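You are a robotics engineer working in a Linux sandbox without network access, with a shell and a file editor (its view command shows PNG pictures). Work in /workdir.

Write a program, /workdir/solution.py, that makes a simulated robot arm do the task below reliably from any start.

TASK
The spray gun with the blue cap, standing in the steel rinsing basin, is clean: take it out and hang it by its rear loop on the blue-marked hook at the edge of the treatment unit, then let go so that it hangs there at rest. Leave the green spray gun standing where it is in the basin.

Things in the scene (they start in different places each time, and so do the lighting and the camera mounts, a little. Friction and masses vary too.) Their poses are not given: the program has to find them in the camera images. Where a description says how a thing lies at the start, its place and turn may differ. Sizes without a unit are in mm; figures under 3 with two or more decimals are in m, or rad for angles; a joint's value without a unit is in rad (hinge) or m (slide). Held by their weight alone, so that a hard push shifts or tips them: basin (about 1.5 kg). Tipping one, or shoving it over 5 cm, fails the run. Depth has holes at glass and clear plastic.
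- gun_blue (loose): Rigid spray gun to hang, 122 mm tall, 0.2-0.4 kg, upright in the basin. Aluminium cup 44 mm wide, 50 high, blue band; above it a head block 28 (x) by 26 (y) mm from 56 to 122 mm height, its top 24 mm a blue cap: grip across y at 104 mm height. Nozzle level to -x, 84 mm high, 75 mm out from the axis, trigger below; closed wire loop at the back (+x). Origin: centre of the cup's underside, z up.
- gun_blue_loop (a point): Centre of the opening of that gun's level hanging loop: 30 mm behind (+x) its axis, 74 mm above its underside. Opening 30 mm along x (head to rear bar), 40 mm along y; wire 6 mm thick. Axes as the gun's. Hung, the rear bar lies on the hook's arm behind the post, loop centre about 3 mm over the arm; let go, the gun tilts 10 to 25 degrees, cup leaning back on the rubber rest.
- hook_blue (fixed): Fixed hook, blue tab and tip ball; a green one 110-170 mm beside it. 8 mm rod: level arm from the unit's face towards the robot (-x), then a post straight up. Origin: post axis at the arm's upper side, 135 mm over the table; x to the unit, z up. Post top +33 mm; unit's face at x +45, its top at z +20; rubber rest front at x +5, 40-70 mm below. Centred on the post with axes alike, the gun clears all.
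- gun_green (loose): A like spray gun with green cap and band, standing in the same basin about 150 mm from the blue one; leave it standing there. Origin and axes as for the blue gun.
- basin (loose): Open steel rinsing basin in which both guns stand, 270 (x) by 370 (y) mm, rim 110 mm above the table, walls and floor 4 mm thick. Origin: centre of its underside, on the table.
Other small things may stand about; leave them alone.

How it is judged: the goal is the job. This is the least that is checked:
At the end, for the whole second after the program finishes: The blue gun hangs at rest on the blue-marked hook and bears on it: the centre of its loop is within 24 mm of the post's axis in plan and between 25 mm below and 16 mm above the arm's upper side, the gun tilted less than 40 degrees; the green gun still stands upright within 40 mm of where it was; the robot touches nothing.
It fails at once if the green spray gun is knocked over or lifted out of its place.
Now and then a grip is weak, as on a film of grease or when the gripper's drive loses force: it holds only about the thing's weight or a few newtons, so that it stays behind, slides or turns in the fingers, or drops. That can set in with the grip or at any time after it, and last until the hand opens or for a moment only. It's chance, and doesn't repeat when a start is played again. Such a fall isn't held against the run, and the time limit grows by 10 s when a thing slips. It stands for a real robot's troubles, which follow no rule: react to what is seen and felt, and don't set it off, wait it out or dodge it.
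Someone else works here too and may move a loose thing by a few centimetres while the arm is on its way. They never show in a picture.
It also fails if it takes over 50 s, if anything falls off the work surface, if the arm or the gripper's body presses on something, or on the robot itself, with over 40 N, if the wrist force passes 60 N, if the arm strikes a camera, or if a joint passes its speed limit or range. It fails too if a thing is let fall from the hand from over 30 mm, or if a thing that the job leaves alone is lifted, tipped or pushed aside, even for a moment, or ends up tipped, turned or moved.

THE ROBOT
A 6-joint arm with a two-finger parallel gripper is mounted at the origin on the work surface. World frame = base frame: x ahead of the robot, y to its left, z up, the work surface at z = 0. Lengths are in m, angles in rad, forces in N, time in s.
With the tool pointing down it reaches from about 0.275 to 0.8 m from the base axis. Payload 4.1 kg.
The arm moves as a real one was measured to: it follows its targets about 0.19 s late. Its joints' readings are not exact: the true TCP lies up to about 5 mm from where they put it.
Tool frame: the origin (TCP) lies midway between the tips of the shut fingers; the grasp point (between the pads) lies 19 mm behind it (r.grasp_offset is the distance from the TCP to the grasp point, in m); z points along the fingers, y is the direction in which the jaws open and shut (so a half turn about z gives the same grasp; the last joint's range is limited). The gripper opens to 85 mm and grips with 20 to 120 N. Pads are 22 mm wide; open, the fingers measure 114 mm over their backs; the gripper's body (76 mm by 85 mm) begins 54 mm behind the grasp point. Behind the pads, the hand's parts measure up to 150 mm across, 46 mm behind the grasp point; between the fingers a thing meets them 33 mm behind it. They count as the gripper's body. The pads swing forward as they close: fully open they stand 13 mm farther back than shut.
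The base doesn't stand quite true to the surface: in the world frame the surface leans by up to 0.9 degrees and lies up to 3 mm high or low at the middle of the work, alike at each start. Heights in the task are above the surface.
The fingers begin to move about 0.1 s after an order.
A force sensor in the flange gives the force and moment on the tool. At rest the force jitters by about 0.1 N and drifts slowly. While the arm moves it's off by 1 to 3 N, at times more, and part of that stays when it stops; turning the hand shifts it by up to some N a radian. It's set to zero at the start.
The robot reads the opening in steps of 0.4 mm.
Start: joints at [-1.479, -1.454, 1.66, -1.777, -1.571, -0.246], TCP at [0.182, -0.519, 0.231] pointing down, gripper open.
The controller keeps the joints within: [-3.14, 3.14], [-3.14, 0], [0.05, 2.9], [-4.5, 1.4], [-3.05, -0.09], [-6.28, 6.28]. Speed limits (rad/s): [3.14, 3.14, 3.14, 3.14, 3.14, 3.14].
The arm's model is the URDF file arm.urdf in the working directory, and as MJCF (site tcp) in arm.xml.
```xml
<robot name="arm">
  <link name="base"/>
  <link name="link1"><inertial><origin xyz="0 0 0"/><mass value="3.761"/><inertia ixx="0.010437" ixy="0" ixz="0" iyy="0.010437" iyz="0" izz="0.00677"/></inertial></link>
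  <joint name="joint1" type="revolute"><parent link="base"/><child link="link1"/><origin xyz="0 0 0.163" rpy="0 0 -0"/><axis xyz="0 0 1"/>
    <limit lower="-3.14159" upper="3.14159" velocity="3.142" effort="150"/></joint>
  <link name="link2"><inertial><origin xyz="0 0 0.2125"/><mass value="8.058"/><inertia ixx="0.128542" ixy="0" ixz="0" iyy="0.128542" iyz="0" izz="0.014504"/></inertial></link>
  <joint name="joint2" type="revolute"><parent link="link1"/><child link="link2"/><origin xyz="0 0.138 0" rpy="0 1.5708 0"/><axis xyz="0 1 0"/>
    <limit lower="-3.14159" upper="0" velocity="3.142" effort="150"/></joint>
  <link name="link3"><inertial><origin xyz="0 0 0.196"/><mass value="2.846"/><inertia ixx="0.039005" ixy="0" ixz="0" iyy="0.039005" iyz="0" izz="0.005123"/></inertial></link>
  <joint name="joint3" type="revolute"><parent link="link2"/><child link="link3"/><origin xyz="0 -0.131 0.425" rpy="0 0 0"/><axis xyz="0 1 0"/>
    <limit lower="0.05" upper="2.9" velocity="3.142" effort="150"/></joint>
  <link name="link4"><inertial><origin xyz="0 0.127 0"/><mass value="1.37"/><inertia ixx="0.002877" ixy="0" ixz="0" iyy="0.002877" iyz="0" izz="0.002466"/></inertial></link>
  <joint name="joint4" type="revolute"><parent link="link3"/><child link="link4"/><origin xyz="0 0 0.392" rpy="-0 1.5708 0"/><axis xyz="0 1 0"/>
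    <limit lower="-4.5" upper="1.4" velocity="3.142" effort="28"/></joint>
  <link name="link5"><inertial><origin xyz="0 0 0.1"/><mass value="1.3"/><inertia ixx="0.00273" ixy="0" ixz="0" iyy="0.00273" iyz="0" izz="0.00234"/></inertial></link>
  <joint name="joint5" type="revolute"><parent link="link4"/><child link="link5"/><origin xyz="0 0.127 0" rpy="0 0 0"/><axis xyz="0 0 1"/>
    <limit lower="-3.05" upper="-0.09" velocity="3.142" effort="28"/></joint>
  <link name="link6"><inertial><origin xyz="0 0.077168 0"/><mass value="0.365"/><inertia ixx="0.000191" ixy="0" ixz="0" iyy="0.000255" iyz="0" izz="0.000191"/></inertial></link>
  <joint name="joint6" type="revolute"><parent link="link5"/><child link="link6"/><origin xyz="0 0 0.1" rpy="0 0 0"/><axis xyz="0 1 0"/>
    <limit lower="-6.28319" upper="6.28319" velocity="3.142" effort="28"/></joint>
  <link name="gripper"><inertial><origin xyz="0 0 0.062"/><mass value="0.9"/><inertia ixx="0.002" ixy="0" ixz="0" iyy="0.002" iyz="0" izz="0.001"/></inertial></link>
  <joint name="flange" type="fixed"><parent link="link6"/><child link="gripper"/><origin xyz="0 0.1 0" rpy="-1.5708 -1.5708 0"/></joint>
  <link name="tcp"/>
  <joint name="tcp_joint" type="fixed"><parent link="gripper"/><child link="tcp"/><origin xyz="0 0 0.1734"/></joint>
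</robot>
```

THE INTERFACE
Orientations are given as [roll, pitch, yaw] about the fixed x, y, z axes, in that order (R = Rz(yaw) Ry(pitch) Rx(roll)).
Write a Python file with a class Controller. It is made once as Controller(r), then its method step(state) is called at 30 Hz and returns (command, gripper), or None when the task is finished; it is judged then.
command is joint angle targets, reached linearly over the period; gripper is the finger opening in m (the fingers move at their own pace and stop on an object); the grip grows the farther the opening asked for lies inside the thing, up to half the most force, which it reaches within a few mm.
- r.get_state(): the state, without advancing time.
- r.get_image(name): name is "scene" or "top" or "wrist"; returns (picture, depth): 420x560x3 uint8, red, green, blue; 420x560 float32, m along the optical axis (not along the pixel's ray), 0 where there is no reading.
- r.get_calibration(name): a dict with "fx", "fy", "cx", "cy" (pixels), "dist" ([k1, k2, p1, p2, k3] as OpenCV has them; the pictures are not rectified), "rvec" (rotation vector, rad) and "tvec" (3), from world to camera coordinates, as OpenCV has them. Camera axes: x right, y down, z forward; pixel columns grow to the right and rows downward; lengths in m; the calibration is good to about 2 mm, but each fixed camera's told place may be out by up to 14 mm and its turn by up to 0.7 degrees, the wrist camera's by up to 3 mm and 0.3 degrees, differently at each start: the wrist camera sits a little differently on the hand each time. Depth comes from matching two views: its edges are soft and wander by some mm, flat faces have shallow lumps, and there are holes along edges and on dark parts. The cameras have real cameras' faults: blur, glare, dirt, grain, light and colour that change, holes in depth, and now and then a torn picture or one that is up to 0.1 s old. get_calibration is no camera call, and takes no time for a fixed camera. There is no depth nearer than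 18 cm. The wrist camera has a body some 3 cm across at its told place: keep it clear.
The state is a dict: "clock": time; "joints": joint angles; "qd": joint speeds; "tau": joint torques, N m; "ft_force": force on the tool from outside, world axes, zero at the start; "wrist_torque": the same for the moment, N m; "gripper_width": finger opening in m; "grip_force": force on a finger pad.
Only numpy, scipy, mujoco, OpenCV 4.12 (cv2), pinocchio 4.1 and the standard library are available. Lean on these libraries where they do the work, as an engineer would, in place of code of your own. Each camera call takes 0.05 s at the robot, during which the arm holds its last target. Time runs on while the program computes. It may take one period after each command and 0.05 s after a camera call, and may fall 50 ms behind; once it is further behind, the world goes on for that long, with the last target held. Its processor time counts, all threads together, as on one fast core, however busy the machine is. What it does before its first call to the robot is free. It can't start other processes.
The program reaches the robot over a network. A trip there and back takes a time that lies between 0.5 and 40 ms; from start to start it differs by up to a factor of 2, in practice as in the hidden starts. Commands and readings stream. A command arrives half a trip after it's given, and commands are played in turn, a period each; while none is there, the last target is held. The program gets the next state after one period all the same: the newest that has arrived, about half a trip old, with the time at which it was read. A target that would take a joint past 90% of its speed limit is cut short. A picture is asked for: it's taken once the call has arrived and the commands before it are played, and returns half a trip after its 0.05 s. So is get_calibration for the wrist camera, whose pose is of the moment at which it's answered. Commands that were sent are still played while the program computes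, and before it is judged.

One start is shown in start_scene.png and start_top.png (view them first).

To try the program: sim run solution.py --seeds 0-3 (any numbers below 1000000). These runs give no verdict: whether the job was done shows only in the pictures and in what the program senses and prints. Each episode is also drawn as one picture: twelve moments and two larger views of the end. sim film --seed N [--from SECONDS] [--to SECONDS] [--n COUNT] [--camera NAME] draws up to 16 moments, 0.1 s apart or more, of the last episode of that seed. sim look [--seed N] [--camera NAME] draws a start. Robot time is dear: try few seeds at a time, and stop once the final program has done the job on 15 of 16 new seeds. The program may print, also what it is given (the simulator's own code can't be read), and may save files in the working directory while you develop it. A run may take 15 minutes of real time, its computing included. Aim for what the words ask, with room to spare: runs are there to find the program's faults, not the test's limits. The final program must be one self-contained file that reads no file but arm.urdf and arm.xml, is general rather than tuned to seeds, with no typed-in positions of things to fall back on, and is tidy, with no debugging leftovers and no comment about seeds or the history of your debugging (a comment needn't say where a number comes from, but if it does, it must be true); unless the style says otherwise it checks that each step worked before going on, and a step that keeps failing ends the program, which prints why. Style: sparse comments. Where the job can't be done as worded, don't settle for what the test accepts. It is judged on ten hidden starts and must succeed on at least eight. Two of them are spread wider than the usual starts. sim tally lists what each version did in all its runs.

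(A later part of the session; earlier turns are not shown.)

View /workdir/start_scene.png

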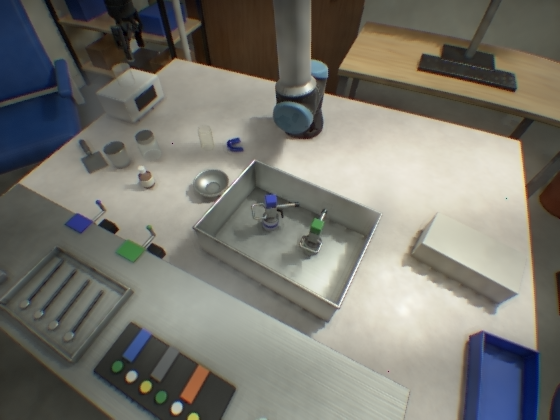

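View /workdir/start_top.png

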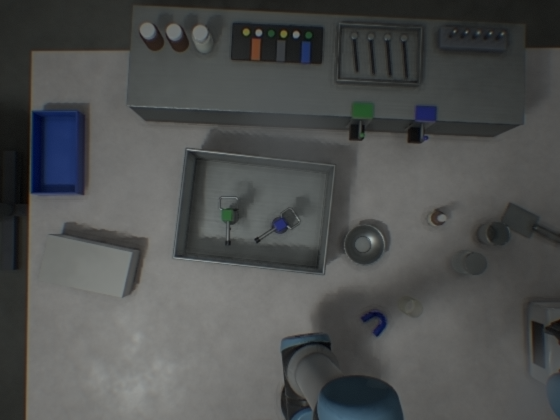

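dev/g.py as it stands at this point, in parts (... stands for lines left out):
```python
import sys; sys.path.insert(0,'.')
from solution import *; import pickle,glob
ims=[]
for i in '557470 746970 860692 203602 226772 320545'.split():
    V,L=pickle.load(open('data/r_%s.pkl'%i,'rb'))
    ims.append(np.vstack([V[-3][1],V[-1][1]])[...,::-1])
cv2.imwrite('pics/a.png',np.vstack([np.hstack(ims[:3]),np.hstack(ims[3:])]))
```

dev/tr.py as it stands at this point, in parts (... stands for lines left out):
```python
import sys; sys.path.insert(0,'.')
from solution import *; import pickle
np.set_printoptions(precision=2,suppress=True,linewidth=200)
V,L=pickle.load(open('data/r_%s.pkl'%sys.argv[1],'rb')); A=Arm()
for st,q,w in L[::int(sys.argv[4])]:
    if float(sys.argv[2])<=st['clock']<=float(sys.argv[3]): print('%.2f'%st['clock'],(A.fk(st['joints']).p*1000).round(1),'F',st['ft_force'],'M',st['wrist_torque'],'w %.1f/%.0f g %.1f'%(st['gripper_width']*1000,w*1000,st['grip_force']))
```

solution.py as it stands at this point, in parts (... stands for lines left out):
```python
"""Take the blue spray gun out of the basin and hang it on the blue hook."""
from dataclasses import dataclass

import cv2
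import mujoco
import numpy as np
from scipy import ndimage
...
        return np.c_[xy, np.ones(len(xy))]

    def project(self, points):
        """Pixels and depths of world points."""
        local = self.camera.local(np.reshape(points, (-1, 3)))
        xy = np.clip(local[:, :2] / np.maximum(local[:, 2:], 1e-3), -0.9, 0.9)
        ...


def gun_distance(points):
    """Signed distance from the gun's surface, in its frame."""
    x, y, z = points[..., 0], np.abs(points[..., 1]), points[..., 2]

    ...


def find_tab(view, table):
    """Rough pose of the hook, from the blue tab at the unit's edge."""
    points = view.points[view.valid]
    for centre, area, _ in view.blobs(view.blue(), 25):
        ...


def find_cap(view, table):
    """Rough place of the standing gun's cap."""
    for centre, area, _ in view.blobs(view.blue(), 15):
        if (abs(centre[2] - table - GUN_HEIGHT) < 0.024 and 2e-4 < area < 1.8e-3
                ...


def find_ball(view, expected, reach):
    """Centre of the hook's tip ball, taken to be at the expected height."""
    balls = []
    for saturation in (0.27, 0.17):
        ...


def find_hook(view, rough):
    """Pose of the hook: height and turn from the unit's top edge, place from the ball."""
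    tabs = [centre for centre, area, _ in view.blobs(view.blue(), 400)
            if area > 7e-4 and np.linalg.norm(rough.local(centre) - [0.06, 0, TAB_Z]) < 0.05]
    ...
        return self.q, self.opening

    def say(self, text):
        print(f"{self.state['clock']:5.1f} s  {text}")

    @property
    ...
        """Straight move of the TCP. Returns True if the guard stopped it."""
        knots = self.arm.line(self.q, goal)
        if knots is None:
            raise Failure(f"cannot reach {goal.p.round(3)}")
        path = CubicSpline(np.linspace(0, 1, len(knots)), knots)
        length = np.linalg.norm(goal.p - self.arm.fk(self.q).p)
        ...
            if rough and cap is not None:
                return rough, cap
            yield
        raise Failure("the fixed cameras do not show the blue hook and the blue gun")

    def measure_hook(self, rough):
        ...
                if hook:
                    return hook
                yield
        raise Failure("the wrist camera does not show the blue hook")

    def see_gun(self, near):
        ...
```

```bash
cd /workdir; cp solution.py dev/v1.py; cat > solution.py <<'E'
"""Take the blue spray gun out of the basin and hang it on the blue hook.

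The fixed cameras give rough places, the wrist camera exact ones. A gun that
slips is gripped afresh; one that has fallen over is first stood up on the table.
"""
from dataclasses import dataclass
from itertools import product

import cv2
import mujoco
import numpy as np
from scipy import ndimage
from scipy.interpolate import CubicSpline
from scipy.optimize import least_squares
from scipy.spatial.transform import Rotation
from scipy.stats import theilslopes

cv2.setNumThreads(1)

DT = 1 / 30
X, Y, UP = np.eye(3)
Q_MIN = np.array([-3.14, -3.14, 0.05, -4.5, -3.05, -6.28]) + 0.1
Q_MAX = np.array([3.14, 0.0, 2.9, 1.4, -0.09, 6.28]) - 0.1
JOINT_SPEED = 2.3
OPEN = 0.085
ATTEMPTS = 6

# Gun frame.
CAP = np.array([0.0, 0.0, 0.110])
GRIP = np.array([0.0, 0.0, 0.104])
LOOP = np.array([0.030, 0.0, 0.074])
CAP_CORNERS = CAP + np.array(list(product((-0.014, 0.014), (-0.013, 0.013), (-0.012, 0.012))))
GUN_HEIGHT = 0.122
HAND_ON_GUN = np.diag([1.0, -1.0, -1.0])  # wrist camera on the loop's side

# Hook frame.
BALL_Z, UNIT_Z, TAB_Z = 0.030, 0.020, 0.025
SEAT = np.array([-0.0035, 0.0, 0.003])  # loop centre; cup and rear bar then clear the post equally

# Heights over the table.
ARM_HEIGHT = 0.135
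CARRY_HEIGHT = 0.160  # of the gun's underside
SEARCH_HEIGHT = 0.290


class Failure(Exception):
    """The job cannot go on."""


class Setback(Exception):
    """A step did not work; the gun must be found again."""


def turn(axis, angle):
    return Rotation.from_rotvec(np.asarray(axis, float) * angle).as_matrix()


def unit(v):
    return v / np.linalg.norm(v)


def thin(points, step):
    cells = np.floor(points / step).astype(np.int64) @ [1 << 28, 1 << 14, 1]
    return points[np.unique(cells, return_index=True)[1]]


@dataclass
class Pose:
    p: np.ndarray
    R: np.ndarray

    def __matmul__(self, other):
        return Pose(self.p + self.R @ other.p, self.R @ other.R)

    def inv(self):
        return Pose(-self.R.T @ self.p, self.R.T)

    def apply(self, points):
        return points @ self.R.T + self.p

    def local(self, points):
        return (points - self.p) @ self.R

    def shifted(self, offset):
        return Pose(self.p + offset, self.R)

    def at_height(self, z):
        return Pose(np.r_[self.p[:2], z], self.R)

    def backed(self, distance):
        return self.shifted(-distance * self.R[:, 2])

    @property
    def yaw(self):
        return np.arctan2(self.R[1, 0], self.R[0, 0])

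    @property
    def tilt(self):
        return np.arccos(np.clip(self.R[2, 2], -1, 1))


def hand_down(p, yaw):
    return Pose(np.array(p, float), turn(UP, yaw) @ HAND_ON_GUN)


def gun_shift(a, b):
    """How far the grip point or the loop lies apart between two poses of the gun."""
    marks = np.array([GRIP, LOOP])
    return np.linalg.norm(a.apply(marks) - b.apply(marks), axis=1).max()


def hand_points(opening):
    """Points that fill the gripper and its camera, in the tool frame."""
    def box(low, high, step):
        return np.array(list(product(*(np.linspace(a, b, 2 + int((b - a) / step)) for a, b in zip(low, high)))))

    pad, tip = opening / 2, -0.013 * (opening / OPEN) ** 2
    finger = np.vstack([box((-0.011, pad, tip - 0.020), (0.011, pad + 0.010, tip), 0.008),
                        box((-0.012, pad, tip - 0.038), (0.012, pad + 0.016, tip - 0.020), 0.010),
                        box((-0.016, pad, -0.060), (0.016, pad + 0.028, tip - 0.042), 0.012),
                        box((-0.019, 0.0, -0.110), (0.019, 0.075, -0.065), 0.015)])
    return np.vstack([finger, finger * [1, -1, 1],
                      box((-0.038, -0.043, -0.175), (0.038, 0.043, -0.073), 0.02),
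                      box((0.050, -0.015, -0.165), (0.092, 0.030, -0.122), 0.015)])


class Arm:
    BALL = 0.065 * np.array([unit(np.array(d)) for d in product((-1, 0, 1), repeat=3) if any(d)])

    def __init__(self):
        self.model = mujoco.MjModel.from_xml_path("arm.xml")
        self.data = mujoco.MjData(self.model)

    def fk(self, q):
        self.data.qpos[:] = q
        mujoco.mj_kinematics(self.model, self.data)
        return Pose(self.data.site_xpos[0].copy(), self.data.site_xmat[0].reshape(3, 3).copy())

    def ik(self, goal, q):
        q, J = q.copy(), np.zeros((6, 6))
        for _ in range(20):
            now = self.fk(q)
            error = np.r_[goal.p - now.p, Rotation.from_matrix(goal.R @ now.R.T).as_rotvec()]
            if np.abs(error).max() < 2e-5:
                return q if np.all((q > Q_MIN) & (q < Q_MAX)) else None
            mujoco.mj_comPos(self.model, self.data)
            mujoco.mj_jacSite(self.model, self.data, J[:3], J[3:], 0)
            q += np.clip(np.linalg.solve(J.T @ J + 1e-5 * np.eye(6), J.T @ error), -0.4, 0.4)
        return None

    def line(self, q, goal):
        """Joint knots of a straight move, or None. The hand turns the long way if the short way winds it up."""
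        start = self.fk(q)
        change = goal.R @ start.R.T
        twist = np.arctan2(change[1, 0] - change[0, 1], change[0, 0] + change[1, 1])
        swing = Rotation.from_matrix(turn(UP, -twist) @ change).as_rotvec()
        if abs(q[5] - twist) > 4.7 and abs(twist) > 1.0:
            twist -= np.copysign(2 * np.pi, twist)
        n = 3 + int(np.linalg.norm(goal.p - start.p) / 0.04 + (abs(twist) + np.linalg.norm(swing)) / 0.25)
        knots = [q]
        for s in np.linspace(0, 1, n + 1)[1:]:
            pose = Pose(start.p + s * (goal.p - start.p), turn(UP, s * twist) @ turn(swing, s) @ start.R)
            knots.append(self.ik(pose, knots[-1]))
            if knots[-1] is None:
                return None
        return np.array(knots)

    def clear_route(self, q, goals, heights):
        """Joints at the end of the goals, or None if the wrist or the hand would meet something."""
        for goal in goals:
            knots = self.line(q, goal)
            if knots is None:
                return None
            for q in knots[1:]:
                hand = self.fk(q).apply(np.outer([0.0, -0.06, -0.12, -0.18], UP))
                elbow, *wrist = (self.data.body(f"link{i}").xpos for i in (3, 4, 5, 6))
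                forearm = np.linspace(elbow, wrist[0], 10)
                if (np.linalg.norm(hand[:, None] - forearm, axis=2).min() < 0.125
                        or heights.gap(np.array(wrist)[:, None] + self.BALL).min() < 0.01):
                    return None
        return q


class View:
    """One picture, with its depth as world points."""
    rays = {}

    def __init__(self, name, image, depth, cal):
        self.image, self.depth, self.valid = image, depth, depth > 0
        self.K = np.array([[cal["fx"], 0, cal["cx"]], [0, cal["fy"], cal["cy"]], [0, 0, 1]])
        self.dist = np.asarray(cal["dist"], float)
        self.camera = Pose(np.ravel(cal["tvec"]), turn(np.ravel(cal["rvec"]), 1.0)).inv()
        if name not in self.rays:
            self.rays[name] = self.undistort(np.indices(depth.shape)[::-1].reshape(2, -1).T)
        self.points = self.camera.apply(self.rays[name] * depth.reshape(-1, 1)).reshape(*depth.shape, 3)

        grey = np.median(image[::8, ::8].reshape(-1, 3), axis=0) + 1.0
        balanced = cv2.blur(image, (3, 3)) * (np.clip(grey.mean() / grey, 0.85, 1.15) / 255).astype(np.float32)
        hue, saturation, value = cv2.split(cv2.cvtColor(balanced, cv2.COLOR_RGB2HSV))
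        self.blueness = saturation * ((hue > 212) & (hue < 262) & (value > 0.08))

    def undistort(self, pixels):
        xy = cv2.undistortPoints(np.asarray(pixels, float).reshape(-1, 1, 2), self.K, self.dist)[:, 0]
        return np.c_[xy, np.ones(len(xy))]

    def project(self, points):
        """Pixels and depths of world points."""
        local = self.camera.local(np.reshape(points, (-1, 3)))
        xy = np.clip(local[:, :2] / np.maximum(local[:, 2:], 1e-3), -0.8, 0.8)
        r2 = (xy ** 2).sum(1, keepdims=True)
        xy = xy * (1 + self.dist[0] * r2 + self.dist[1] * r2 ** 2)
        return xy * np.diag(self.K)[:2] + self.K[:2, 2], local[:, 2]

    def on_level(self, pixels, z):
        rays = self.undistort(pixels) @ self.camera.R.T
        return self.camera.p + rays * ((z - self.camera.p[2]) / rays[:, 2:])

    def sample(self, picture, pixels):
        u, v = np.round(pixels).astype(int).T
        inside = (u >= 0) & (u < picture.shape[1]) & (v >= 0) & (v < picture.shape[0])
        return (picture[v * inside, u * inside].T * inside).T

    def blue_patches(self, least, blueness=0.27):
        """(centre, area in m^2, points) of each blue patch that has depth, largest first."""
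        labels, _ = ndimage.label(self.blueness > blueness)
        patches = []
        for i, box in enumerate(ndimage.find_objects(labels), 1):
            patch = labels[box] == i
            seen = patch & self.valid[box]
            if patch.sum() >= least and seen.sum() >= least / 3:
                area = patch.sum() * (np.median(self.depth[box][seen]) / self.K[0, 0]) ** 2
                points = self.points[box][seen]
                patches.append((np.median(points, axis=0), area, points))
        return sorted(patches, key=lambda patch: -patch[1])

    def solid(self):
        """Pixels with depth, less the smear at edges."""
        window = np.ones((3, 3), np.uint8)
        nearest = cv2.erode(np.where(self.valid, self.depth, np.float32(9)), window)
        return self.valid & (cv2.dilate(self.depth, window) - nearest < 0.035 * self.depth)

    def table_level(self):
        z = self.points[self.valid][::7, 2]
        return np.median(z[np.abs(z) < 0.035])


class HeightMap:
    """The highest thing seen in each cell of the table."""
    LOW, CELL, SHAPE = np.array([-0.3, -0.9]), 0.003, (450, 600)

    def __init__(self, table):
        self.grid = np.full(self.SHAPE, table, np.float32)

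    def cells(self, points):
        cell = np.clip(((points[..., :2] - self.LOW) / self.CELL).astype(int), 0, np.array(self.SHAPE) - 1)
        return cell[..., 0], cell[..., 1]

    def add(self, points, margin):
        layer = np.full(self.SHAPE, -1, np.float32)
        np.maximum.at(layer, self.cells(points), points[:, 2].astype(np.float32))
        disc = cv2.getStructuringElement(cv2.MORPH_ELLIPSE, (1 + 2 * round(margin / self.CELL),) * 2)
        self.grid = np.maximum(self.grid, cv2.dilate(layer, disc))

    def gap(self, points):
        return points[..., 2] - self.grid[self.cells(points)]


def solid_distance(*gaps):
    return np.sqrt(sum(np.maximum(g, 0) ** 2 for g in gaps)) + np.minimum(np.maximum.reduce(gaps), 0)


def cup_distance(points):
    x, y, z = np.moveaxis(points, -1, 0)
    return solid_distance(np.hypot(x, y) - 0.018, np.abs(z - 0.025) - 0.021) - 0.004


def gun_distance(points):
    """Signed distance from the gun's surface, in its frame."""
    points = np.where([False, True, False], np.abs(points), points)
    x, y, z = np.moveaxis(points, -1, 0)

    def wire(corners):
        for a, b in zip(corners, corners[1:]):
            along = np.clip((points - a) @ (b - a) / ((b - a) @ (b - a)), 0, 1)
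            yield np.linalg.norm(points - a - along[..., None] * (b - a), axis=-1) - 0.003

    loop = np.array([(13, 10, 74), (18, 23, 74), (42, 23, 74), (48, 17, 74), (48, 0, 74)]) / 1000
    trigger = np.array([(-19, 0, 78), (-33, 0, 60), (-31, 0, 44)]) / 1000
    off_nozzle = np.hypot(y, z - 0.084)
    return np.minimum.reduce([
        cup_distance(points),
        solid_distance(np.abs(x) - 0.014, y - 0.013, np.abs(z - 0.086) - 0.036),
        solid_distance(off_nozzle - 0.005, np.abs(x + 0.040) - 0.030),
        solid_distance(off_nozzle - 0.0065, np.abs(x + 0.069) - 0.006),
        *wire(loop), *wire(trigger)])


class GunFinder:
    """Fits the gun's shape to what the wrist camera sees."""
    LOW, STEP = np.array([-0.096, -0.046, -0.020]), 0.002

    def __init__(self):
        cells = np.moveaxis(np.indices((84, 47, 82)), 0, -1) * self.STEP + self.LOW
        self.grid = gun_distance(cells)
        self.skin = thin(cells[np.abs(self.grid) < 0.0012], 0.005)
        inner = cells[self.grid < -0.0015]
        limbs = np.hypot(inner[:, 0], inner[:, 1]) > 0.024
        self.core = np.vstack([thin(inner[~limbs], 0.012), thin(inner[limbs], 0.006)])
        self.upright = np.array([turn(UP, a) for a in np.radians(np.arange(0, 360, 5))])
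        self.any_way = Rotation.random(5000, random_state=0).as_matrix()

    def lookup(self, local):
        cell = np.clip(np.round((local - self.LOW) / self.STEP).astype(int), 0, np.array(self.grid.shape) - 1)
        return self.grid[cell[..., 0], cell[..., 1], cell[..., 2]]

    def refine(self, pose, points, upright):
        def moved(x):
            R = turn(x[3] * UP if upright else x[3:], 20.0) @ pose.R
            return Pose(pose.apply(CAP) + x[:3] - R @ CAP, R)

        for reach in (0.009, 0.004) if upright else (0.015, 0.008, 0.004):
            near = points[np.abs(self.lookup(pose.local(points))) < reach]
            if len(near) < 30:
                break
            near = near[::1 + len(near) // 400]
            fit = least_squares(lambda x: gun_distance(moved(x).local(near)), np.zeros(4 if upright else 6),
                                loss="cauchy", f_scale=reach / 4, x_scale=0.003, max_nfev=6)
            pose = moved(fit.x)
        return pose

    def agreement(self, view, pose):
        """Share of the gun that the depth confirms, less the share that it sees through."""
        pixels, depth = view.project(pose.apply(self.core))
        seen = view.sample(view.depth, pixels)
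        on_gun = np.abs(self.lookup(pose.local(view.sample(view.points, pixels)))) < 0.004
        return np.mean((seen > 0) & on_gun) - np.mean(seen > depth + 0.008)

    def fit(self, view, points, cap, upright):
        """Best (agreement, pose) with the cap near the given point."""
        turns = self.upright if upright else self.any_way
        probes = (self.core[::1 if upright else 4] - CAP) @ turns.transpose(0, 2, 1) + cap
        pixels, depth = view.project(probes)
        behind = depth - view.sample(view.depth, pixels)
        covered = (behind > -0.006) & (behind < 0.05) & (probes[..., 2].ravel() > points[:, 2].min() - 0.01)
        starts = []
        for i in np.argsort(-covered.reshape(len(turns), -1).sum(1))[:100]:
            if len(starts) < (3 if upright else 6) and all(np.trace(turns[i].T @ R) < 2.7 for R in starts):
                starts.append(turns[i])
        best = (-1.0, None)
        for R in starts:
            pose = self.refine(Pose(cap - R @ CAP, R), points, upright)
            if np.linalg.norm(pose.apply(CAP) - cap) < 0.018:
                best = max(best, (self.agreement(view, pose), pose), key=lambda fit: fit[0])
            if best[0] > 0.88:
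                break
        return best

    def find(self, view, table, near):
        """Pose of the blue gun, standing or not, or None."""
        points = thin(view.points[view.solid() & (view.points[..., 2] > table + 0.010)][::2], 0.0025)
        patches = [patch for patch in view.blue_patches(60, 0.22) if 1.5e-4 < patch[1] < 1.8e-3]
        best = (0.7, None)
        for centre, _, patch in sorted(patches, key=lambda patch: np.linalg.norm(patch[0] - near))[:4]:
            around = points[np.linalg.norm(points - centre, axis=1) < 0.135]
            if len(around) < 200:
                continue
            top = np.percentile(patch[:, 2], 75)
            guesses = [(centre + 0.012 * unit(centre - view.camera.p), False)]
            if abs(top - table - GUN_HEIGHT) < 0.015:
                guesses.insert(0, (patch[patch[:, 2] > top - 0.003].mean(0) - (GUN_HEIGHT - CAP[2]) * UP, True))
            for cap, upright in guesses:
                best = max(best, self.fit(view, around, cap, upright), key=lambda fit: fit[0])
                if best[0] > 0.85:
                    return best[1]
        return best[1]

    def follow(self, view, guess):
        """Pose of a gun at the fingers, too near for depth on its head: from the cap's outline and the cup."""
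        corners = view.project(guess.apply(CAP_CORNERS))[0]
        (left, upper), (right, lower) = np.maximum([corners.min(0) - 60, corners.max(0) + 40], 0).astype(int)
        blue = view.blueness[upper:lower, left:right]
        if np.count_nonzero(blue > 0.18) < 1500:
            return None
        mask = cv2.morphologyEx((blue > 0.5 * np.median(blue[blue > 0.18])).astype(np.uint8),
                                cv2.MORPH_OPEN, np.ones((9, 9), np.uint8))
        labels, count = ndimage.label(mask)
        if not count:
            return None
        v, u = np.nonzero(labels == 1 + np.bincount(labels.ravel())[1:].argmax())
        column = u[v < v.min() + 20].mean()
        middle = v[np.abs(u - column) < 12]
        outline = np.array([left + column, upper + middle.min(), upper + middle.max()])

        def moved(x):
            R = turn(Y, 20.0 * x[3])
            return guess @ Pose(GRIP + x[:3] - R @ GRIP, R)

        def errors(x):
            pose = moved(x)
            pixels = view.project(pose.apply(CAP_CORNERS))[0]
            rear = pixels[np.argsort(pixels[:, 1])[:2]].mean(0)
            model = np.array([rear[0], rear[1], pixels[:, 1].max()])
            return np.r_[(model - outline) / 2.0, x / [0.02, 0.02, 0.03, 0.012],
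                         np.tanh(cup_distance(pose.local(cup)) / 0.003) * 12 / np.sqrt(len(cup) + 50)]

        points = view.points[view.solid() & (view.depth < 0.3)][::5]
        x = np.zeros(4)
        for reach in (0.0, 0.010, 0.004):
            local = moved(x).local(points)
            cup = points[(np.abs(cup_distance(local)) < reach) & (local[:, 2] > 0.015) & (local[:, 0] > 0.008)]
            x = least_squares(errors, x, x_scale=0.003, max_nfev=10).x
        return moved(x) if np.abs(errors(x)[:3]).max() < 4 and len(cup) > 15 else None

    def others(self, view, gun):
        """The view's points without the gun's."""
        outline = np.zeros(view.depth.shape, np.uint8)
        radius = int(0.009 * view.K[0, 0] / view.project(gun.apply(LOOP))[1][0])
        for u, v in view.project(gun.apply(self.skin))[0]:
            cv2.circle(outline, (int(u), int(v)), radius, 1, -1)
        return view.points[view.solid() & (outline == 0)]


def find_tab(view):
    """Rough pose of the hook, from the blue tab at the unit's edge."""
    points, table = view.points[view.valid], view.table_level()
    for centre, area, _ in view.blue_patches(25):
        if abs(centre[2] - table - ARM_HEIGHT - TAB_Z) > 0.025 or not 7e-4 < area < 4e-3:
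            continue
        around = points[np.linalg.norm(points[:, :2] - centre[:2], axis=1) < 0.075] - centre
        top = around[np.abs(around[:, 2]) < 0.018, :2]
        if len(top) and np.linalg.norm(top.mean(0)) > 0.010 and np.linalg.norm(centre[:2]) < 0.9:
            inward = unit(np.r_[top.mean(0), 0])
            if inward @ unit(centre) > 0.5:
                return Pose(centre - 0.06 * inward - TAB_Z * UP, turn(UP, np.arctan2(inward[1], inward[0])))
    return None


def find_cap(view):
    """Rough place of the standing gun's cap."""
    table = view.table_level()
    for centre, area, _ in view.blue_patches(15):
        if (abs(centre[2] - table - GUN_HEIGHT) < 0.024 and 2e-4 < area < 1.8e-3
                and 0.27 < np.linalg.norm(centre[:2]) < 0.82):
            around = view.points[view.valid & (np.linalg.norm(view.points[..., :2] - centre[:2], axis=-1) < 0.06)]
            if np.mean(around[:, 2] > centre[2] + 0.015) < 0.03:
                return centre
    return None


def find_ball(view, expected, reach):
    """Centre of the hook's tip ball, taken to be at the expected height."""
    size = 0.010 * view.K[0, 0] / view.project(expected)[1][0]
    for blueness in (0.27, 0.15):
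        _, _, stats, centres = cv2.connectedComponentsWithStats((view.blueness > blueness).astype(np.uint8))
        for (_, _, width, height, area), centre in zip(stats[1:], centres[1:]):
            if area > 0.3 * size ** 2 and max(width, height) < 1.5 * size:
                ball = view.on_level(centre, expected[2])[0]
                if np.linalg.norm(ball - expected) < reach:
                    return ball
    return None


def find_hook(view, rough):
    """Pose of the hook: height and turn from the unit's top edge, place from the ball."""
    tabs = [centre for centre, area, _ in view.blue_patches(400, 0.2)
            if area > 4e-4 and np.linalg.norm(rough.local(centre) - [0.06, 0, TAB_Z]) < 0.06]
    if not tabs:
        return None
    local = (view.points[view.valid] - tabs[0]) @ rough.R
    top = local[(np.abs(local[:, 2] + TAB_Z - UNIT_Z) < 0.005) & (np.abs(local[:, 0]) < 0.045)]
    edge = []
    for y in np.r_[-0.09:-0.034:0.005, 0.035:0.091:0.005]:
        strip = np.sort(top[np.abs(top[:, 1] - y) < 0.0025, 0])
        if len(strip) > 60:
            edge.append((strip[10], y))
    if len(edge) < 10:
        return None
    slope, offset = theilslopes(*np.transpose(edge), method="joint")[:2]
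    R = rough.R @ turn(UP, -np.arctan(slope))
    face = tabs[0] + offset * rough.R[:, 0]
    ball = find_ball(view, face - 0.045 * R[:, 0] + (BALL_Z - TAB_Z) * UP, 0.012)
    return None if ball is None else Pose(ball - BALL_Z * UP, R)


class Controller:
    def __init__(self, r):
        self.arm, self.finder = Arm(), GunFinder()
        self.r = r
        self.opening = OPEN
        self.job = self.run()

    def step(self, state):
        self.state = state
        try:
            next(self.job)
        except StopIteration:
            return None
        except Failure as why:
            self.say(f"giving up: {why}")
            return None
        return self.q, self.opening

    def run(self):
        self.q = np.array(self.state["joints"])
        rough, self.last_place = yield from self.survey()
        yield from self.measure_hook(rough)
        gun = None
        for _ in range(ATTEMPTS):
            try:
                gun = gun or (yield from self.search())
                if not self.hangs(gun):
                    gun, heights = yield from self.inspect(gun)
                    grip = self.plan_top_grip(gun, heights)
                    if grip is None:
                        gun = yield from self.stand_up(gun, heights)
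                        continue
                    held = yield from self.take_out(gun, *grip, heights)
                    yield from self.hang(held)
                yield from self.check_hanging()
                self.say("the gun hangs at rest on the blue hook")
                return
            except Setback as why:
                self.say(why)
                gun = None
                yield from self.withdraw()
        raise Failure(f"the gun does not hang after {ATTEMPTS} attempts")

    # Sensing and moving

    def say(self, text):
        print(f"{self.state['clock']:5.1f} s  {text}")

    @property
    def hand(self):
        return self.arm.fk(self.state["joints"])

    def look(self, name="wrist"):
        return View(name, *self.r.get_image(name), self.r.get_calibration(name))

    def wait(self, seconds):
        for _ in range(round(seconds / DT)):
            yield

    def move(self, goal, speed=0.7, accel=2.0, guard=None):
        """Straight move of the TCP, to rest. Returns True if the guard stopped it."""
        knots = self.arm.line(self.q, goal)
        if knots is None:
            raise Failure(f"cannot reach {goal.p.round(3)}")
        path = CubicSpline(np.linspace(0, 1, len(knots)), knots)
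        length = np.linalg.norm(goal.p - self.arm.fk(self.q).p)
        sweep = np.abs(np.diff(knots, axis=0)).max() * (len(knots) - 1)
        seconds = max(0.2, 1.875 * length / speed, 1.875 * sweep / JOINT_SPEED,
                      np.sqrt(5.8 * max(length, 0.2 * sweep) / accel))
        n = int(np.ceil(seconds / DT))
        for i in range(1, n + 16):
            t = min(i / n, 1.0)
            self.q = path(t ** 3 * (10 - 15 * t + 6 * t * t))
            yield
            if guard and guard():
                yield from self.halt()
                return True
            if i > n + 8 and np.abs(self.q - self.state["joints"]).max() < 4e-4:
                break
        return False

    def halt(self):
        """Take back the targets that the lagging arm has not reached yet."""
        reached = np.array(self.state["joints"])
        for _ in range(14):
            self.q = self.q + np.clip(reached - self.q, -1.5 * DT, 1.5 * DT)
            yield

    def bump(self, limit=8.0):
        rest = np.array(self.state["ft_force"])
        return lambda: np.linalg.norm(self.state["ft_force"] - rest) > limit

    def lost(self):
        return self.state["gripper_width"] < 0.015

    def weak(self):
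        return self.lost() or self.state["grip_force"] < 25

    def carry(self, goal, speed=0.6, accel=1.2):
        bump = self.bump(12.0)
        stopped = yield from self.move(goal, speed, accel, lambda: self.lost() or bump())
        if self.lost():
            self.last_place = self.hand.p
            raise Setback("the gun dropped out of the hand")
        return stopped

    def touch_down(self, goal, above=0.006, below=0.007):
        """Lower the hand until the load is borne. Returns True if that was felt."""
        bump = self.bump(5.0)
        if (yield from self.move(goal.shifted(above * UP), 0.08, 1.0, lambda: self.lost() or bump())):
            return True
        rest = self.state["ft_force"][2]
        return (yield from self.move(goal.shifted(-below * UP), 0.02, 1.0,
                                     lambda: self.state["ft_force"][2] > rest + 2.0))

    def close(self, width):
        self.opening = 0.0
        for _ in self.wait(1.0):
            yield
            if self.state["grip_force"] > 40:
                break
        yield from self.wait(0.2)
        if self.weak() or abs(self.state["gripper_width"] - width) > 0.004:
            raise Setback("the grip is not firm")

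    def release(self, opening):
        self.opening = opening
        for _ in self.wait(1.0):
            yield
            if self.state["gripper_width"] > opening - 0.003:
                break
        yield from self.wait(0.15)

    def withdraw(self):
        if self.opening == 0.0:
            yield from self.release(max(0.05, self.state["gripper_width"] + 0.02))
        if self.hand.p[2] < self.table + 0.22:
            yield from self.move(self.hand.backed(0.05), guard=self.bump(12.0))
            yield from self.move(self.hand.at_height(max(self.hand.p[2], self.table + 0.24)))

    def hand_on(self, gun):
        return gun @ Pose(GRIP - self.r.grasp_offset * UP, HAND_ON_GUN)

    def follow_gun(self, guess):
        """The gun near the fingers, or None; a picture that shows it moved must be borne out by another."""
        last = guess
        for _ in range(4):
            gun = self.finder.follow(self.look(), guess)
            if gun and gun_shift(gun, last) < 0.003:
                return gun
            last = gun or last
            yield
        return None if last is guess else last

    # Finding things

    def survey(self):
        rough = cap = None
        self.overview = self.look("top")
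        for i in range(8):
            view = self.look("scene" if i % 2 else "top") if i else self.overview
            rough = rough or find_tab(view)
            cap = find_cap(view) if cap is None else cap
            if rough and cap is not None:
                return rough, cap
            yield
        raise Failure("the fixed cameras do not show the blue " + ("gun" if rough else "hook"))

    def measure_hook(self, rough):
        for x, y in ((-0.01, 0), (0.02, 0.03), (-0.03, -0.03)):
            yield from self.move(hand_down(rough.apply(np.array([x, y, 0.105])), rough.yaw))
            for _ in range(2):
                self.hook = find_hook(self.look(), rough)
                if self.hook:
                    self.table = self.hook.p[2] - ARM_HEIGHT
                    return
                yield
        raise Failure("the wrist camera does not show the blue hook")

    def search(self):
        self.opening = OPEN
        height = self.table + (0.24 if self.last_place[2] < 0.16 else SEARCH_HEIGHT)
        for x, y in ((0, 0), (0.09, -0.06), (-0.12, -0.06), (0, -0.22), (0.09, 0.16), (-0.12, 0.16)):
            spot = self.last_place[:2] + [x, y]
            spot *= np.clip(np.linalg.norm(spot), 0.33, 0.68) / np.linalg.norm(spot)
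            yield from self.move(hand_down([*spot, height], self.hand.yaw))
            self.wide_view = self.look()
            gun = self.finder.find(self.wide_view, self.table, self.last_place)
            if gun:
                return gun
            height = self.table + SEARCH_HEIGHT
        raise Failure("the blue gun is not to be seen")

    def inspect(self, gun):
        """Look closely, until the gun is seen where it was expected. Returns it and its surroundings."""
        for _ in range(4):
            self.last_place = gun.apply(CAP)
            if gun.tilt < 0.6:
                pose = hand_down(gun.apply(GRIP) + 0.08 * UP, gun.yaw)
            else:
                pose = hand_down([*gun.apply(0.04 * UP)[:2], self.table + 0.23], self.hand.yaw)
            yield from self.move(pose)
            view = self.look()
            seen = self.finder.find(view, self.table, self.last_place)
            if seen and gun_shift(seen, gun) < 0.015:
                heights = HeightMap(self.table - 0.005)
                heights.add(self.finder.others(view, seen), 0.003)
                if self.wide_view and self.finder.agreement(self.wide_view, gun) > 0.6:
                    heights.add(self.finder.others(self.wide_view, gun), 0.0)
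                return seen, heights
            gun = seen or gun
        raise Setback("the gun was not seen clearly")

    def hangs(self, gun):
        loop = self.hook.local(gun.apply(LOOP))
        return np.hypot(*loop[:2]) < 0.02 and -0.02 < loop[2] < 0.012 and gun.tilt < np.radians(35)

    # Taking and hanging

    def plan_top_grip(self, gun, heights):
        """(hand pose, opening) that clears the surroundings, or None."""
        if gun.tilt > 0.6:
            return None
        for opening, higher in ((0.052, 0.0), (0.042, 0.0), (0.042, 0.009)):
            grip = self.hand_on(gun).backed(higher)
            if heights.gap(grip.apply(hand_points(opening))).min() > 0.003:
                return grip, opening
        return None

    def way_up(self, gun, heights):
        """The sideways step after which the gun can rise without brushing anything."""
        body = gun.apply(self.finder.skin)
        body = body[body[:, 2] > body[:, 2].min() + 0.012]
        steps = [r * turn(UP, a) @ X for r in (0, 0.006, 0.014, 0.03, 0.05) for a in np.arange(8) * np.pi / 4]
        return min(steps, key=lambda step: np.count_nonzero(heights.gap(body + step) < 0) + 150 * np.linalg.norm(step))

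    def take_out(self, gun, grip, opening, heights):
        """Grip the standing gun and lift it. Returns its pose in the hand."""
        self.opening = opening
        for goal, speed in ((grip.backed(0.045), 0.3), (grip, 0.09)):
            if (yield from self.move(goal, speed, guard=self.bump())):
                raise Setback("the fingers met something")
            seen = yield from self.follow_gun(gun)
            if not seen or gun_shift(seen, gun) > 0.007:
                raise Setback("the gun is no longer where it was")
        yield from self.close(0.026)
        gripped = (yield from self.follow_gun(seen)) or seen
        held = self.hand.inv() @ gripped

        raised = grip.shifted(0.012 * UP + self.way_up(gun, heights))
        for goal in (raised, raised.shifted((self.table + CARRY_HEIGHT - gun.p[2] - 0.012) * UP)):
            bump = self.bump(12.0)
            stopped = yield from self.move(goal, 0.4, 1.2, lambda: self.weak() or bump())
            now = None if self.lost() else (yield from self.follow_gun(self.hand @ held))
            if stopped or not now or gun_shift(now, self.hand @ held) > 0.004:
                if not self.lost():
                    drop = (now or self.hand @ held).p[2] - gripped.p[2]
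                    yield from self.put_back(self.hand.shifted(-drop * UP))
                raise Setback("the gun did not come up firmly in the hand")
        return held

    def put_back(self, goal):
        if self.hand.p[2] > goal.p[2] + 0.04:
            yield from self.carry(goal.shifted(0.03 * UP), 0.4)
        if self.hand.p[2] > goal.p[2] + 0.003:
            yield from self.touch_down(goal, above=0.003)

    def hang(self, held):
        def hand_for(x, z):
            return self.hook @ Pose(SEAT + [x, 0, z] - LOOP, np.eye(3)) @ held.inv()

        standoff = CARRY_HEIGHT + LOOP[2] - ARM_HEIGHT - SEAT[2]
        for _ in range(3):
            if (yield from self.carry(hand_for(-0.03, standoff))):
                raise Failure("the gun met something on the way to the hook")
            ball = find_ball(self.look(), self.hook.apply(BALL_Z * UP), 0.006)
            if ball is not None:
                self.hook = Pose(ball - BALL_Z * UP, self.hook.R)
            held = yield from self.track(held)
            self.last_place = self.hook.p
            if (yield from self.carry(hand_for(0, 0.050))):
                continue
            before, held = held, (yield from self.track(held))
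            if gun_shift(before, held) > 0.003:
                yield from self.carry(hand_for(0, 0.045))
            felt = yield from self.touch_down(hand_for(0, 0))
            held = yield from self.track(held)
            loop = self.hook.local((self.hand @ held).apply(LOOP))
            if abs(loop[0]) < 0.013 and abs(loop[1]) < 0.016 and loop[2] < (0.012 if felt else 0.004):
                yield from self.release(0.06)
                return
            self.say("the loop did not come down on the hook's arm")
            yield from self.carry(self.hand.shifted((0.06 - loop[2]) * UP), 0.15)
        raise Failure("the loop does not go over the post")

    def track(self, held):
        """The gun's present pose in the hand."""
        gun = None if self.lost() else (yield from self.follow_gun(self.hand @ held))
        if self.lost():
            self.last_place = self.hand.p
            raise Setback("the gun dropped out of the hand")
        if not gun:
            return held
        now = self.hand.inv() @ gun
        if gun_shift(now, held) > 0.003:
            self.say(f"the gun moved {1000 * gun_shift(now, held):.0f} mm in the hand")
        return now

    def check_hanging(self):
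        yield from self.move(self.hand.at_height(self.hook.p[2] + 0.10), 0.3)
        last = None
        for _ in range(5):
            gun = self.finder.find(self.look(), self.table, self.hook.p + 0.04 * UP - 0.04 * self.hook.R[:, 0])
            if gun and last and self.hangs(gun) and gun_shift(gun, last) < 0.002:
                return
            last = gun
            yield from self.wait(0.25)
        raise Setback("the gun is not seen hanging at rest")

    # Standing a fallen gun up

    def rescue_grips(self, gun):
        """(hand in the gun's frame, opening, width): on the cup with level jaws, or on the cap."""
        level = np.cross(UP, gun.R.T @ UP)
        jaws = [(turn(UP, a) @ unit(level), 0.028, 0.044, (55, 65, 45, 72))
                for a in (0, 0.25, -0.25) if gun.tilt > 0.6]
        jaws.append((Y, GRIP[2], 0.026, (0, 25, -25, 45, -45)))
        for jaw, height, width, leans in jaws:
            for lean, room, short in product(np.radians(leans), (0.024, 0.014), (0.002, 0.007)):
                approach = -turn(jaw, lean) @ UP
                p = height * UP + (self.r.grasp_offset - short) * approach
                for y in (jaw, -jaw):
                    R = np.c_[np.cross(y, approach), y, approach]
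                    if R[2, 0] > -0.5:
                        yield Pose(p, R), width + room, width

    def table_map(self, heights):
        """Everything on the table, with a margin for the top camera's errors and for glass."""
        view, level = self.overview, self.overview.table_level()
        points = view.points[view.solid()] + (self.table - level) * UP
        table = HeightMap(self.table)
        table.add(points[(points[:, 2] > self.table + 0.015) & (points[:, 2] < 0.3)], 0.02)
        holes = np.argwhere(ndimage.binary_opening(~view.valid, np.ones((4, 4))))[:, ::-1]
        if len(holes):
            table.add(view.on_level(holes, level + 0.04) + 0.07 * UP, 0.03)
        table.grid = np.maximum(table.grid, np.where(heights.grid > self.table + 0.012, heights.grid, -1))
        return table

    def plan_standing(self, gun, heights):
        """(grip, opening, width, way up, gun's new pose) to stand the gun on a free spot."""
        table = self.table_map(heights)
        free = ndimage.distance_transform_edt(table.grid < self.table + 0.01) * table.CELL
        spots = np.array(list(product(np.arange(0.2, 0.7, 0.025), np.arange(-0.5, 0.5, 0.025), [self.table])))
        reach = np.linalg.norm(spots, axis=1)
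        spots = spots[(free[table.cells(spots)] > 0.04) & (reach > 0.38) & (reach < 0.68)]
        spots = spots[np.argsort(np.linalg.norm(spots - gun.p, axis=1) + np.linalg.norm(spots - self.hook.p, axis=1))]
        body = np.vstack([self.finder.skin[self.finder.skin[:, 2] > 0.01][::4],
                          self.hand_on(Pose(np.zeros(3), np.eye(3))).apply(hand_points(0.052)[::3])])
        aside, high = self.way_up(gun, heights), self.table + 0.26
        routes = 0
        for held, opening, width in self.rescue_grips(gun):
            hand, grip = hand_points(opening), gun @ held
            swept = np.vstack([hand - d * UP for d in (0, 0.02, 0.04, 0.06)])
            if (grip.R[2, 2] > -0.6 or heights.gap(grip.apply(swept)).min() < 0.002
                    or self.finder.lookup(held.apply(swept)).min() < 0.002):
                continue
            q = self.arm.clear_route(self.q, [grip.backed(0.06).at_height(high), grip.backed(0.06), grip,
                                              grip.shifted(aside).at_height(high)], table)
            if q is None:
                continue
            needed = np.vstack([body, held.apply(swept[::3])])
            yaws = sorted(np.arange(16) * np.pi / 8, key=lambda a: -np.trace(turn(UP, a) @ gun.R.T))
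            for spot, yaw in product(spots[:120], yaws):
                stand = Pose(spot, turn(UP, yaw))
                if table.gap(stand.apply(needed)).min() < 0.004:
                    continue
                place = stand @ held
                route = [place.at_height(high), place, place.backed(0.06), place.backed(0.06).at_height(high),
                         self.hand_on(stand).at_height(high)]
                if self.arm.clear_route(q, route, table) is not None:
                    return grip, opening, width, aside, stand
                routes += 1
                if routes > 150:
                    raise Failure("there is no room to stand the gun up")
        raise Failure("the gun lies where the hand cannot take it safely")

    def stand_up(self, gun, heights):
        self.say("standing the gun up on a free spot")
        grip, self.opening, width, aside, stand = self.plan_standing(gun, heights)
        opening, high, place = self.opening, self.table + 0.26, stand @ gun.inv() @ grip
        yield from self.move(grip.backed(0.06).at_height(high))
        for goal, speed in ((grip.backed(0.06), 0.4), (grip, 0.09)):
            if (yield from self.move(goal, speed, guard=self.bump())):
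                raise Setback("the fingers met something")
        yield from self.close(width)
        for goal in (grip.shifted(aside + 0.012 * UP), grip.shifted(aside).at_height(high),
                     place.at_height(high), place.shifted(0.03 * UP)):
            if (yield from self.carry(goal, accel=1.6)):
                raise Failure("the gun met something while being stood up")
        self.last_place = stand.apply(CAP)
        if not (yield from self.touch_down(place, above=0.010, below=0.010)):
            self.say("the table was not felt")
        yield from self.release(opening)
        yield from self.move(self.hand.backed(0.06), 0.3, guard=self.bump())
        yield from self.move(self.hand.at_height(high))
        yield from self.move(self.hand_on(stand).at_height(high))
        self.wide_view = None
        return stand
E
cat > dev/h.py <<'E'
import sys; sys.path.insert(0,'.')
from solution import *; import pickle,glob,time
np.set_printoptions(precision=1,suppress=True,linewidth=200)
F=GunFinder(); A=Arm(); print(len(F.core),len(F.skin))
ims=[]
drops='557470 746970 860692 203602 226772 320545'.split()
def draw(v,p):
    im=v.image[...,::-1].copy()
    if p:
        for u in v.project(p.apply(F.skin))[0]: cv2.circle(im,(int(u[0]),int(u[1])),0,(0,0,255))
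    return im
for i in drops:
    V,L=pickle.load(open('data/r_%s.pkl'%i,'rb')); v=View(*V[-3][:4]); t=time.time(); p=F.find(v,.006,A.fk(V[-3][4]['joints']).p)
    print(i,time.time()-t,p and (F.agreement(v,p),p.p*1000,np.degrees(p.tilt))); ims.append(draw(v,p))
cv2.imwrite('pics/a.png',np.vstack([np.hstack(ims[:3]),np.hstack(ims[3:])]))
for f in sorted(glob.glob('data/r_*')):
    if f[7:-4] in drops: continue
    V,L=pickle.load(open(f,'rb')); W=[View(*v[:4]) for v in V]
    rough=find_tab(W[0]); cap=find_cap(W[0]); hk=[find_hook(w,rough) for w in W[1:-11]]; hook=hk[-1]; tb=hook.p[2]-.135
    t=time.time(); g0=F.find(W[-11],tb,cap); g=F.find(W[-10],tb,cap); t=time.time()-t
    print(f,[h is not None for h in hk],'%.2f %.2f t%.2f'%(F.agreement(W[-11],g0),F.agreement(W[-10],g),t),end=' ')
    t=time.time();e=F.find(W[-1],tb,hook.p+[-.04,0,.04]); print('end',e and ('%.2f'%F.agreement(W[-1],e),hook.local(e.apply(LOOP))*1000,round(np.degrees(e.tilt))),'t%.2f'%(time.time()-t))
    held=A.fk(V[-9][4]['joints']).inv()@g; o=[]
    for k in range(-9,-2):
        gs=A.fk(V[k][4]['joints'])@held; t=time.time(); p=F.follow(W[k],gs)
        o.append(None if not p else str(np.r_[gs.local(p.apply(GRIP))*1000-GRIP*1000,np.degrees(Rotation.from_matrix(gs.R.T@p.R).as_rotvec()[1])]))
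    print('    ',*o,'t%.3f'%(time.time()-t))
E
OMP_NUM_THREADS=1 python dev/h.py
```

View /workdir/pics/a.png

```text
185 1047
557470 0.8036487102508545 (np.float64(0.9081081081081082), array([522.6, -99.2,  23.7]), np.float64(73.94613694332806))
746970 0.5151302814483643 None
860692 0.6114089488983154 (np.float64(0.945945945945946), array([ 564.7, -128.1,   23.4]), np.float64(90.63598374666734))
203602 0.10711121559143066 (np.float64(0.9135135135135135), array([ 587.1, -128.1,   26.2]), np.float64(90.43085521341405))
226772 0.5969164371490479 (np.float64(0.9243243243243243), array([ 551.3, -247.7,   23.8]), np.float64(91.49580115741902))
320545 0.6165511608123779 (np.float64(0.9405405405405405), array([504.5, 125. ,  31.4]), np.float64(90.0892041075317))
data/r_191251.pkl [False, False, True] 0.89 0.99 t0.10 end ('0.91', array([-9.3, -1.4, -3.2]), 20) t0.39
     [-0.9 -0.8 -2.6 -1. ] [-1.  -1.6 -3.  -1.2] [-1.  -1.5 -2.9 -1. ] [-1.1 -1.7 -3.1 -1.3] [-0.7 -1.5 -2.5 -0.9] [-0.5 -1.6 -2.3 -0.5] [-1.1 -1.6 -2.4 -0.9] t0.041
data/r_215012809.pkl [True] 0.90 0.93 t0.10 end ('0.91', array([-9.3, -0.6, -3.4]), 20) t0.42
     [-1.2  0.5 -3.  -0.5] [-0.3 -1.1 -2.2  0.6] [-1.1 -0.8 -2.8 -0.3] [-0.3 -1.3 -2.3  0.6] [-0.2 -0.8 -2.4  0.6] [ 0.2 -0.6 -2.1  1.1] [-0.5 -0.7 -3.3  0. ] t0.042
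data/r_215012825.pkl [True, True, True] 1.00 0.98 t0.10 end None t0.99
     [-2.1 -2.2 -2.4 -2.1] [-2.1  0.3 -2.1 -2.2] [-2.1  0.1 -2.2 -2.2] [-2.1  1.2 -2.3 -2.4] [-1.6  1.  -1.8 -1.8] [-1.   0.9 -1.6 -1.1] [-1.6  1.1 -2.1 -1.8] t0.036
data/r_215012857.pkl [True] 0.96 0.98 t0.10 end None t0.96
     [-2.3  0.  -2.4 -2.1] [-2.6 -0.9 -2.6 -2.3] [-2.2 -0.9 -2.1 -1.9] [-2.3 -0.7 -2.2 -2. ] [-1.4 -1.  -2.2 -1.3] [-1.1 -0.9 -1.9 -0.8] [-1.3 -0.7 -2.3 -1.4] t0.039
data/r_312282.pkl [True] 0.96 0.97 t0.09 end ('0.95', array([-9.3, -1. , -3.5]), 20) t0.49
     [-4.1 -0.3 -6.1 -4. ] [-2.4 -1.6 -2.8 -2.2] [-2.7 -1.4 -3.2 -2.5] [-1.9 -1.3 -2.1 -1.8] [-1.4 -1.3 -2.5 -1.4] [-0.7 -1.3 -1.8 -0.6] [-1.1 -1.2 -2.2 -1.3] t0.040
data/r_426839.pkl [True] 0.93 1.00 t0.10 end ('0.89', array([-9.2, -0.7, -3.4]), 20) t0.19
     [-2.4 -0.5 -2.  -2.4] [-2.5 -1.8 -2.1 -2.5] [-2.4 -1.8 -1.9 -2.4] [-3.  -2.  -2.5 -3. ] [-2.4 -1.3 -2.2 -2.5] [-1.8 -1.2 -1.6 -1.8] [-2.2 -1.1 -2.2 -2.6] t0.036
data/r_466868.pkl [False, False, True] 0.90 0.92 t0.10 end ('0.94', array([-9.7, -0.9, -3.3]), 20) t0.19
     [-0.1 -0.3 -2.3  0.7] [-0.3 -1.2 -2.8  0.5] [-0.3 -1.2 -2.5  0.5] [-0.7 -1.1 -2.6  0.1] [ 0.4 -1.5 -2.4  1.3] [ 1.5 -1.6 -1.9  2.4] [ 0.4 -1.4 -2.7  1.1] t0.039
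data/r_600682.pkl [True] 0.98 0.99 t0.10 end ('0.94', array([-10. ,  -2.4,  -3.9]), 20) t0.42
     [-3.1  0.1 -5.1 -3.7] [-2.2 -1.8 -2.9 -2.6] [-2.1 -1.7 -2.8 -2.6] [-1.6 -2.1 -2.2 -2.2] [-1.4 -2.4 -1.8 -1.7] [-1.1 -2.4 -1.7 -1.3] [-1.7 -2.1 -2.4 -2.4] t0.039
data/r_673544.pkl [True, True, True] 0.97 0.97 t0.10 end ('0.90', array([-9.2, -0.5, -3.3]), 20) t0.19
     [-1.6 -0.3 -2.5 -1.8] [-1.8 -1.1 -2.8 -1.9] [-1.8 -1.1 -2.7 -1.9] [-1.8 -1.1 -2.7 -1.9] [-1.4 -1.2 -2.7 -1.6] [-0.5 -1.3 -2.1 -0.5] [-1.1 -1.  -2.4 -1.1] t0.040
data/r_679104.pkl [True] 0.96 0.96 t0.10 end ('0.93', array([-9.2,  1.7, -3.4]), 20) t0.19
     [-4.   0.7 -6.8 -4.3] [-3.3  0.7 -5.5 -3.7] [-4.   0.9 -6.4 -4.6] [-1.5  0.6 -2.2 -1.7] [-1.3  0.5 -2.4 -1.7] [-0.9  0.3 -2.  -1.1] [-2.1  0.7 -3.3 -2.6] t0.039
data/r_806837.pkl [True] 0.91 0.89 t0.10 end None t1.00
     [-0.5  1.5 -3.6 -0. ] [-1.4  1.7 -5.5 -0.9] [-2.9  1.8 -8.  -2.5] [ 0.2  1.4 -2.5  0.8] [ 0.1  1.7 -2.2  0.7] [ 0.9  1.5 -1.7  1.6] [ 0.2  1.7 -2.2  0.7] t0.042
data/r_828308.pkl [True] 0.87 0.96 t0.17 end ('0.95', array([-9.4,  0.7, -3.2]), 20) t0.49
     [-0.6 -0.2 -2.9 -0.1] [-0.2 -0.4 -2.4  0.3] [-0.7 -0.4 -3.1 -0.5] [-0.1 -0.5 -2.2  0.3] [-1.1 -0.9 -4.7 -0.8] [ 0.2 -1.2 -2.9  0.6] [-0.7 -1.3 -3.8 -0.2] t0.037
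data/r_992234.pkl [True] 0.96 0.97 t0.10 end None t0.99
     [-0.2 -0.3 -2.2 -0.5] [-0.   0.4 -2.1 -0.4] [-0.2  0.5 -2.3 -0.6] [ 0.   0.3 -1.8 -0.2] [-0.3 -0.3 -7.8 -0.5] [ 0.  -0.2 -7.7 -0.1] [-0.2 -0.2 -7.9 -0.6] t0.034
```

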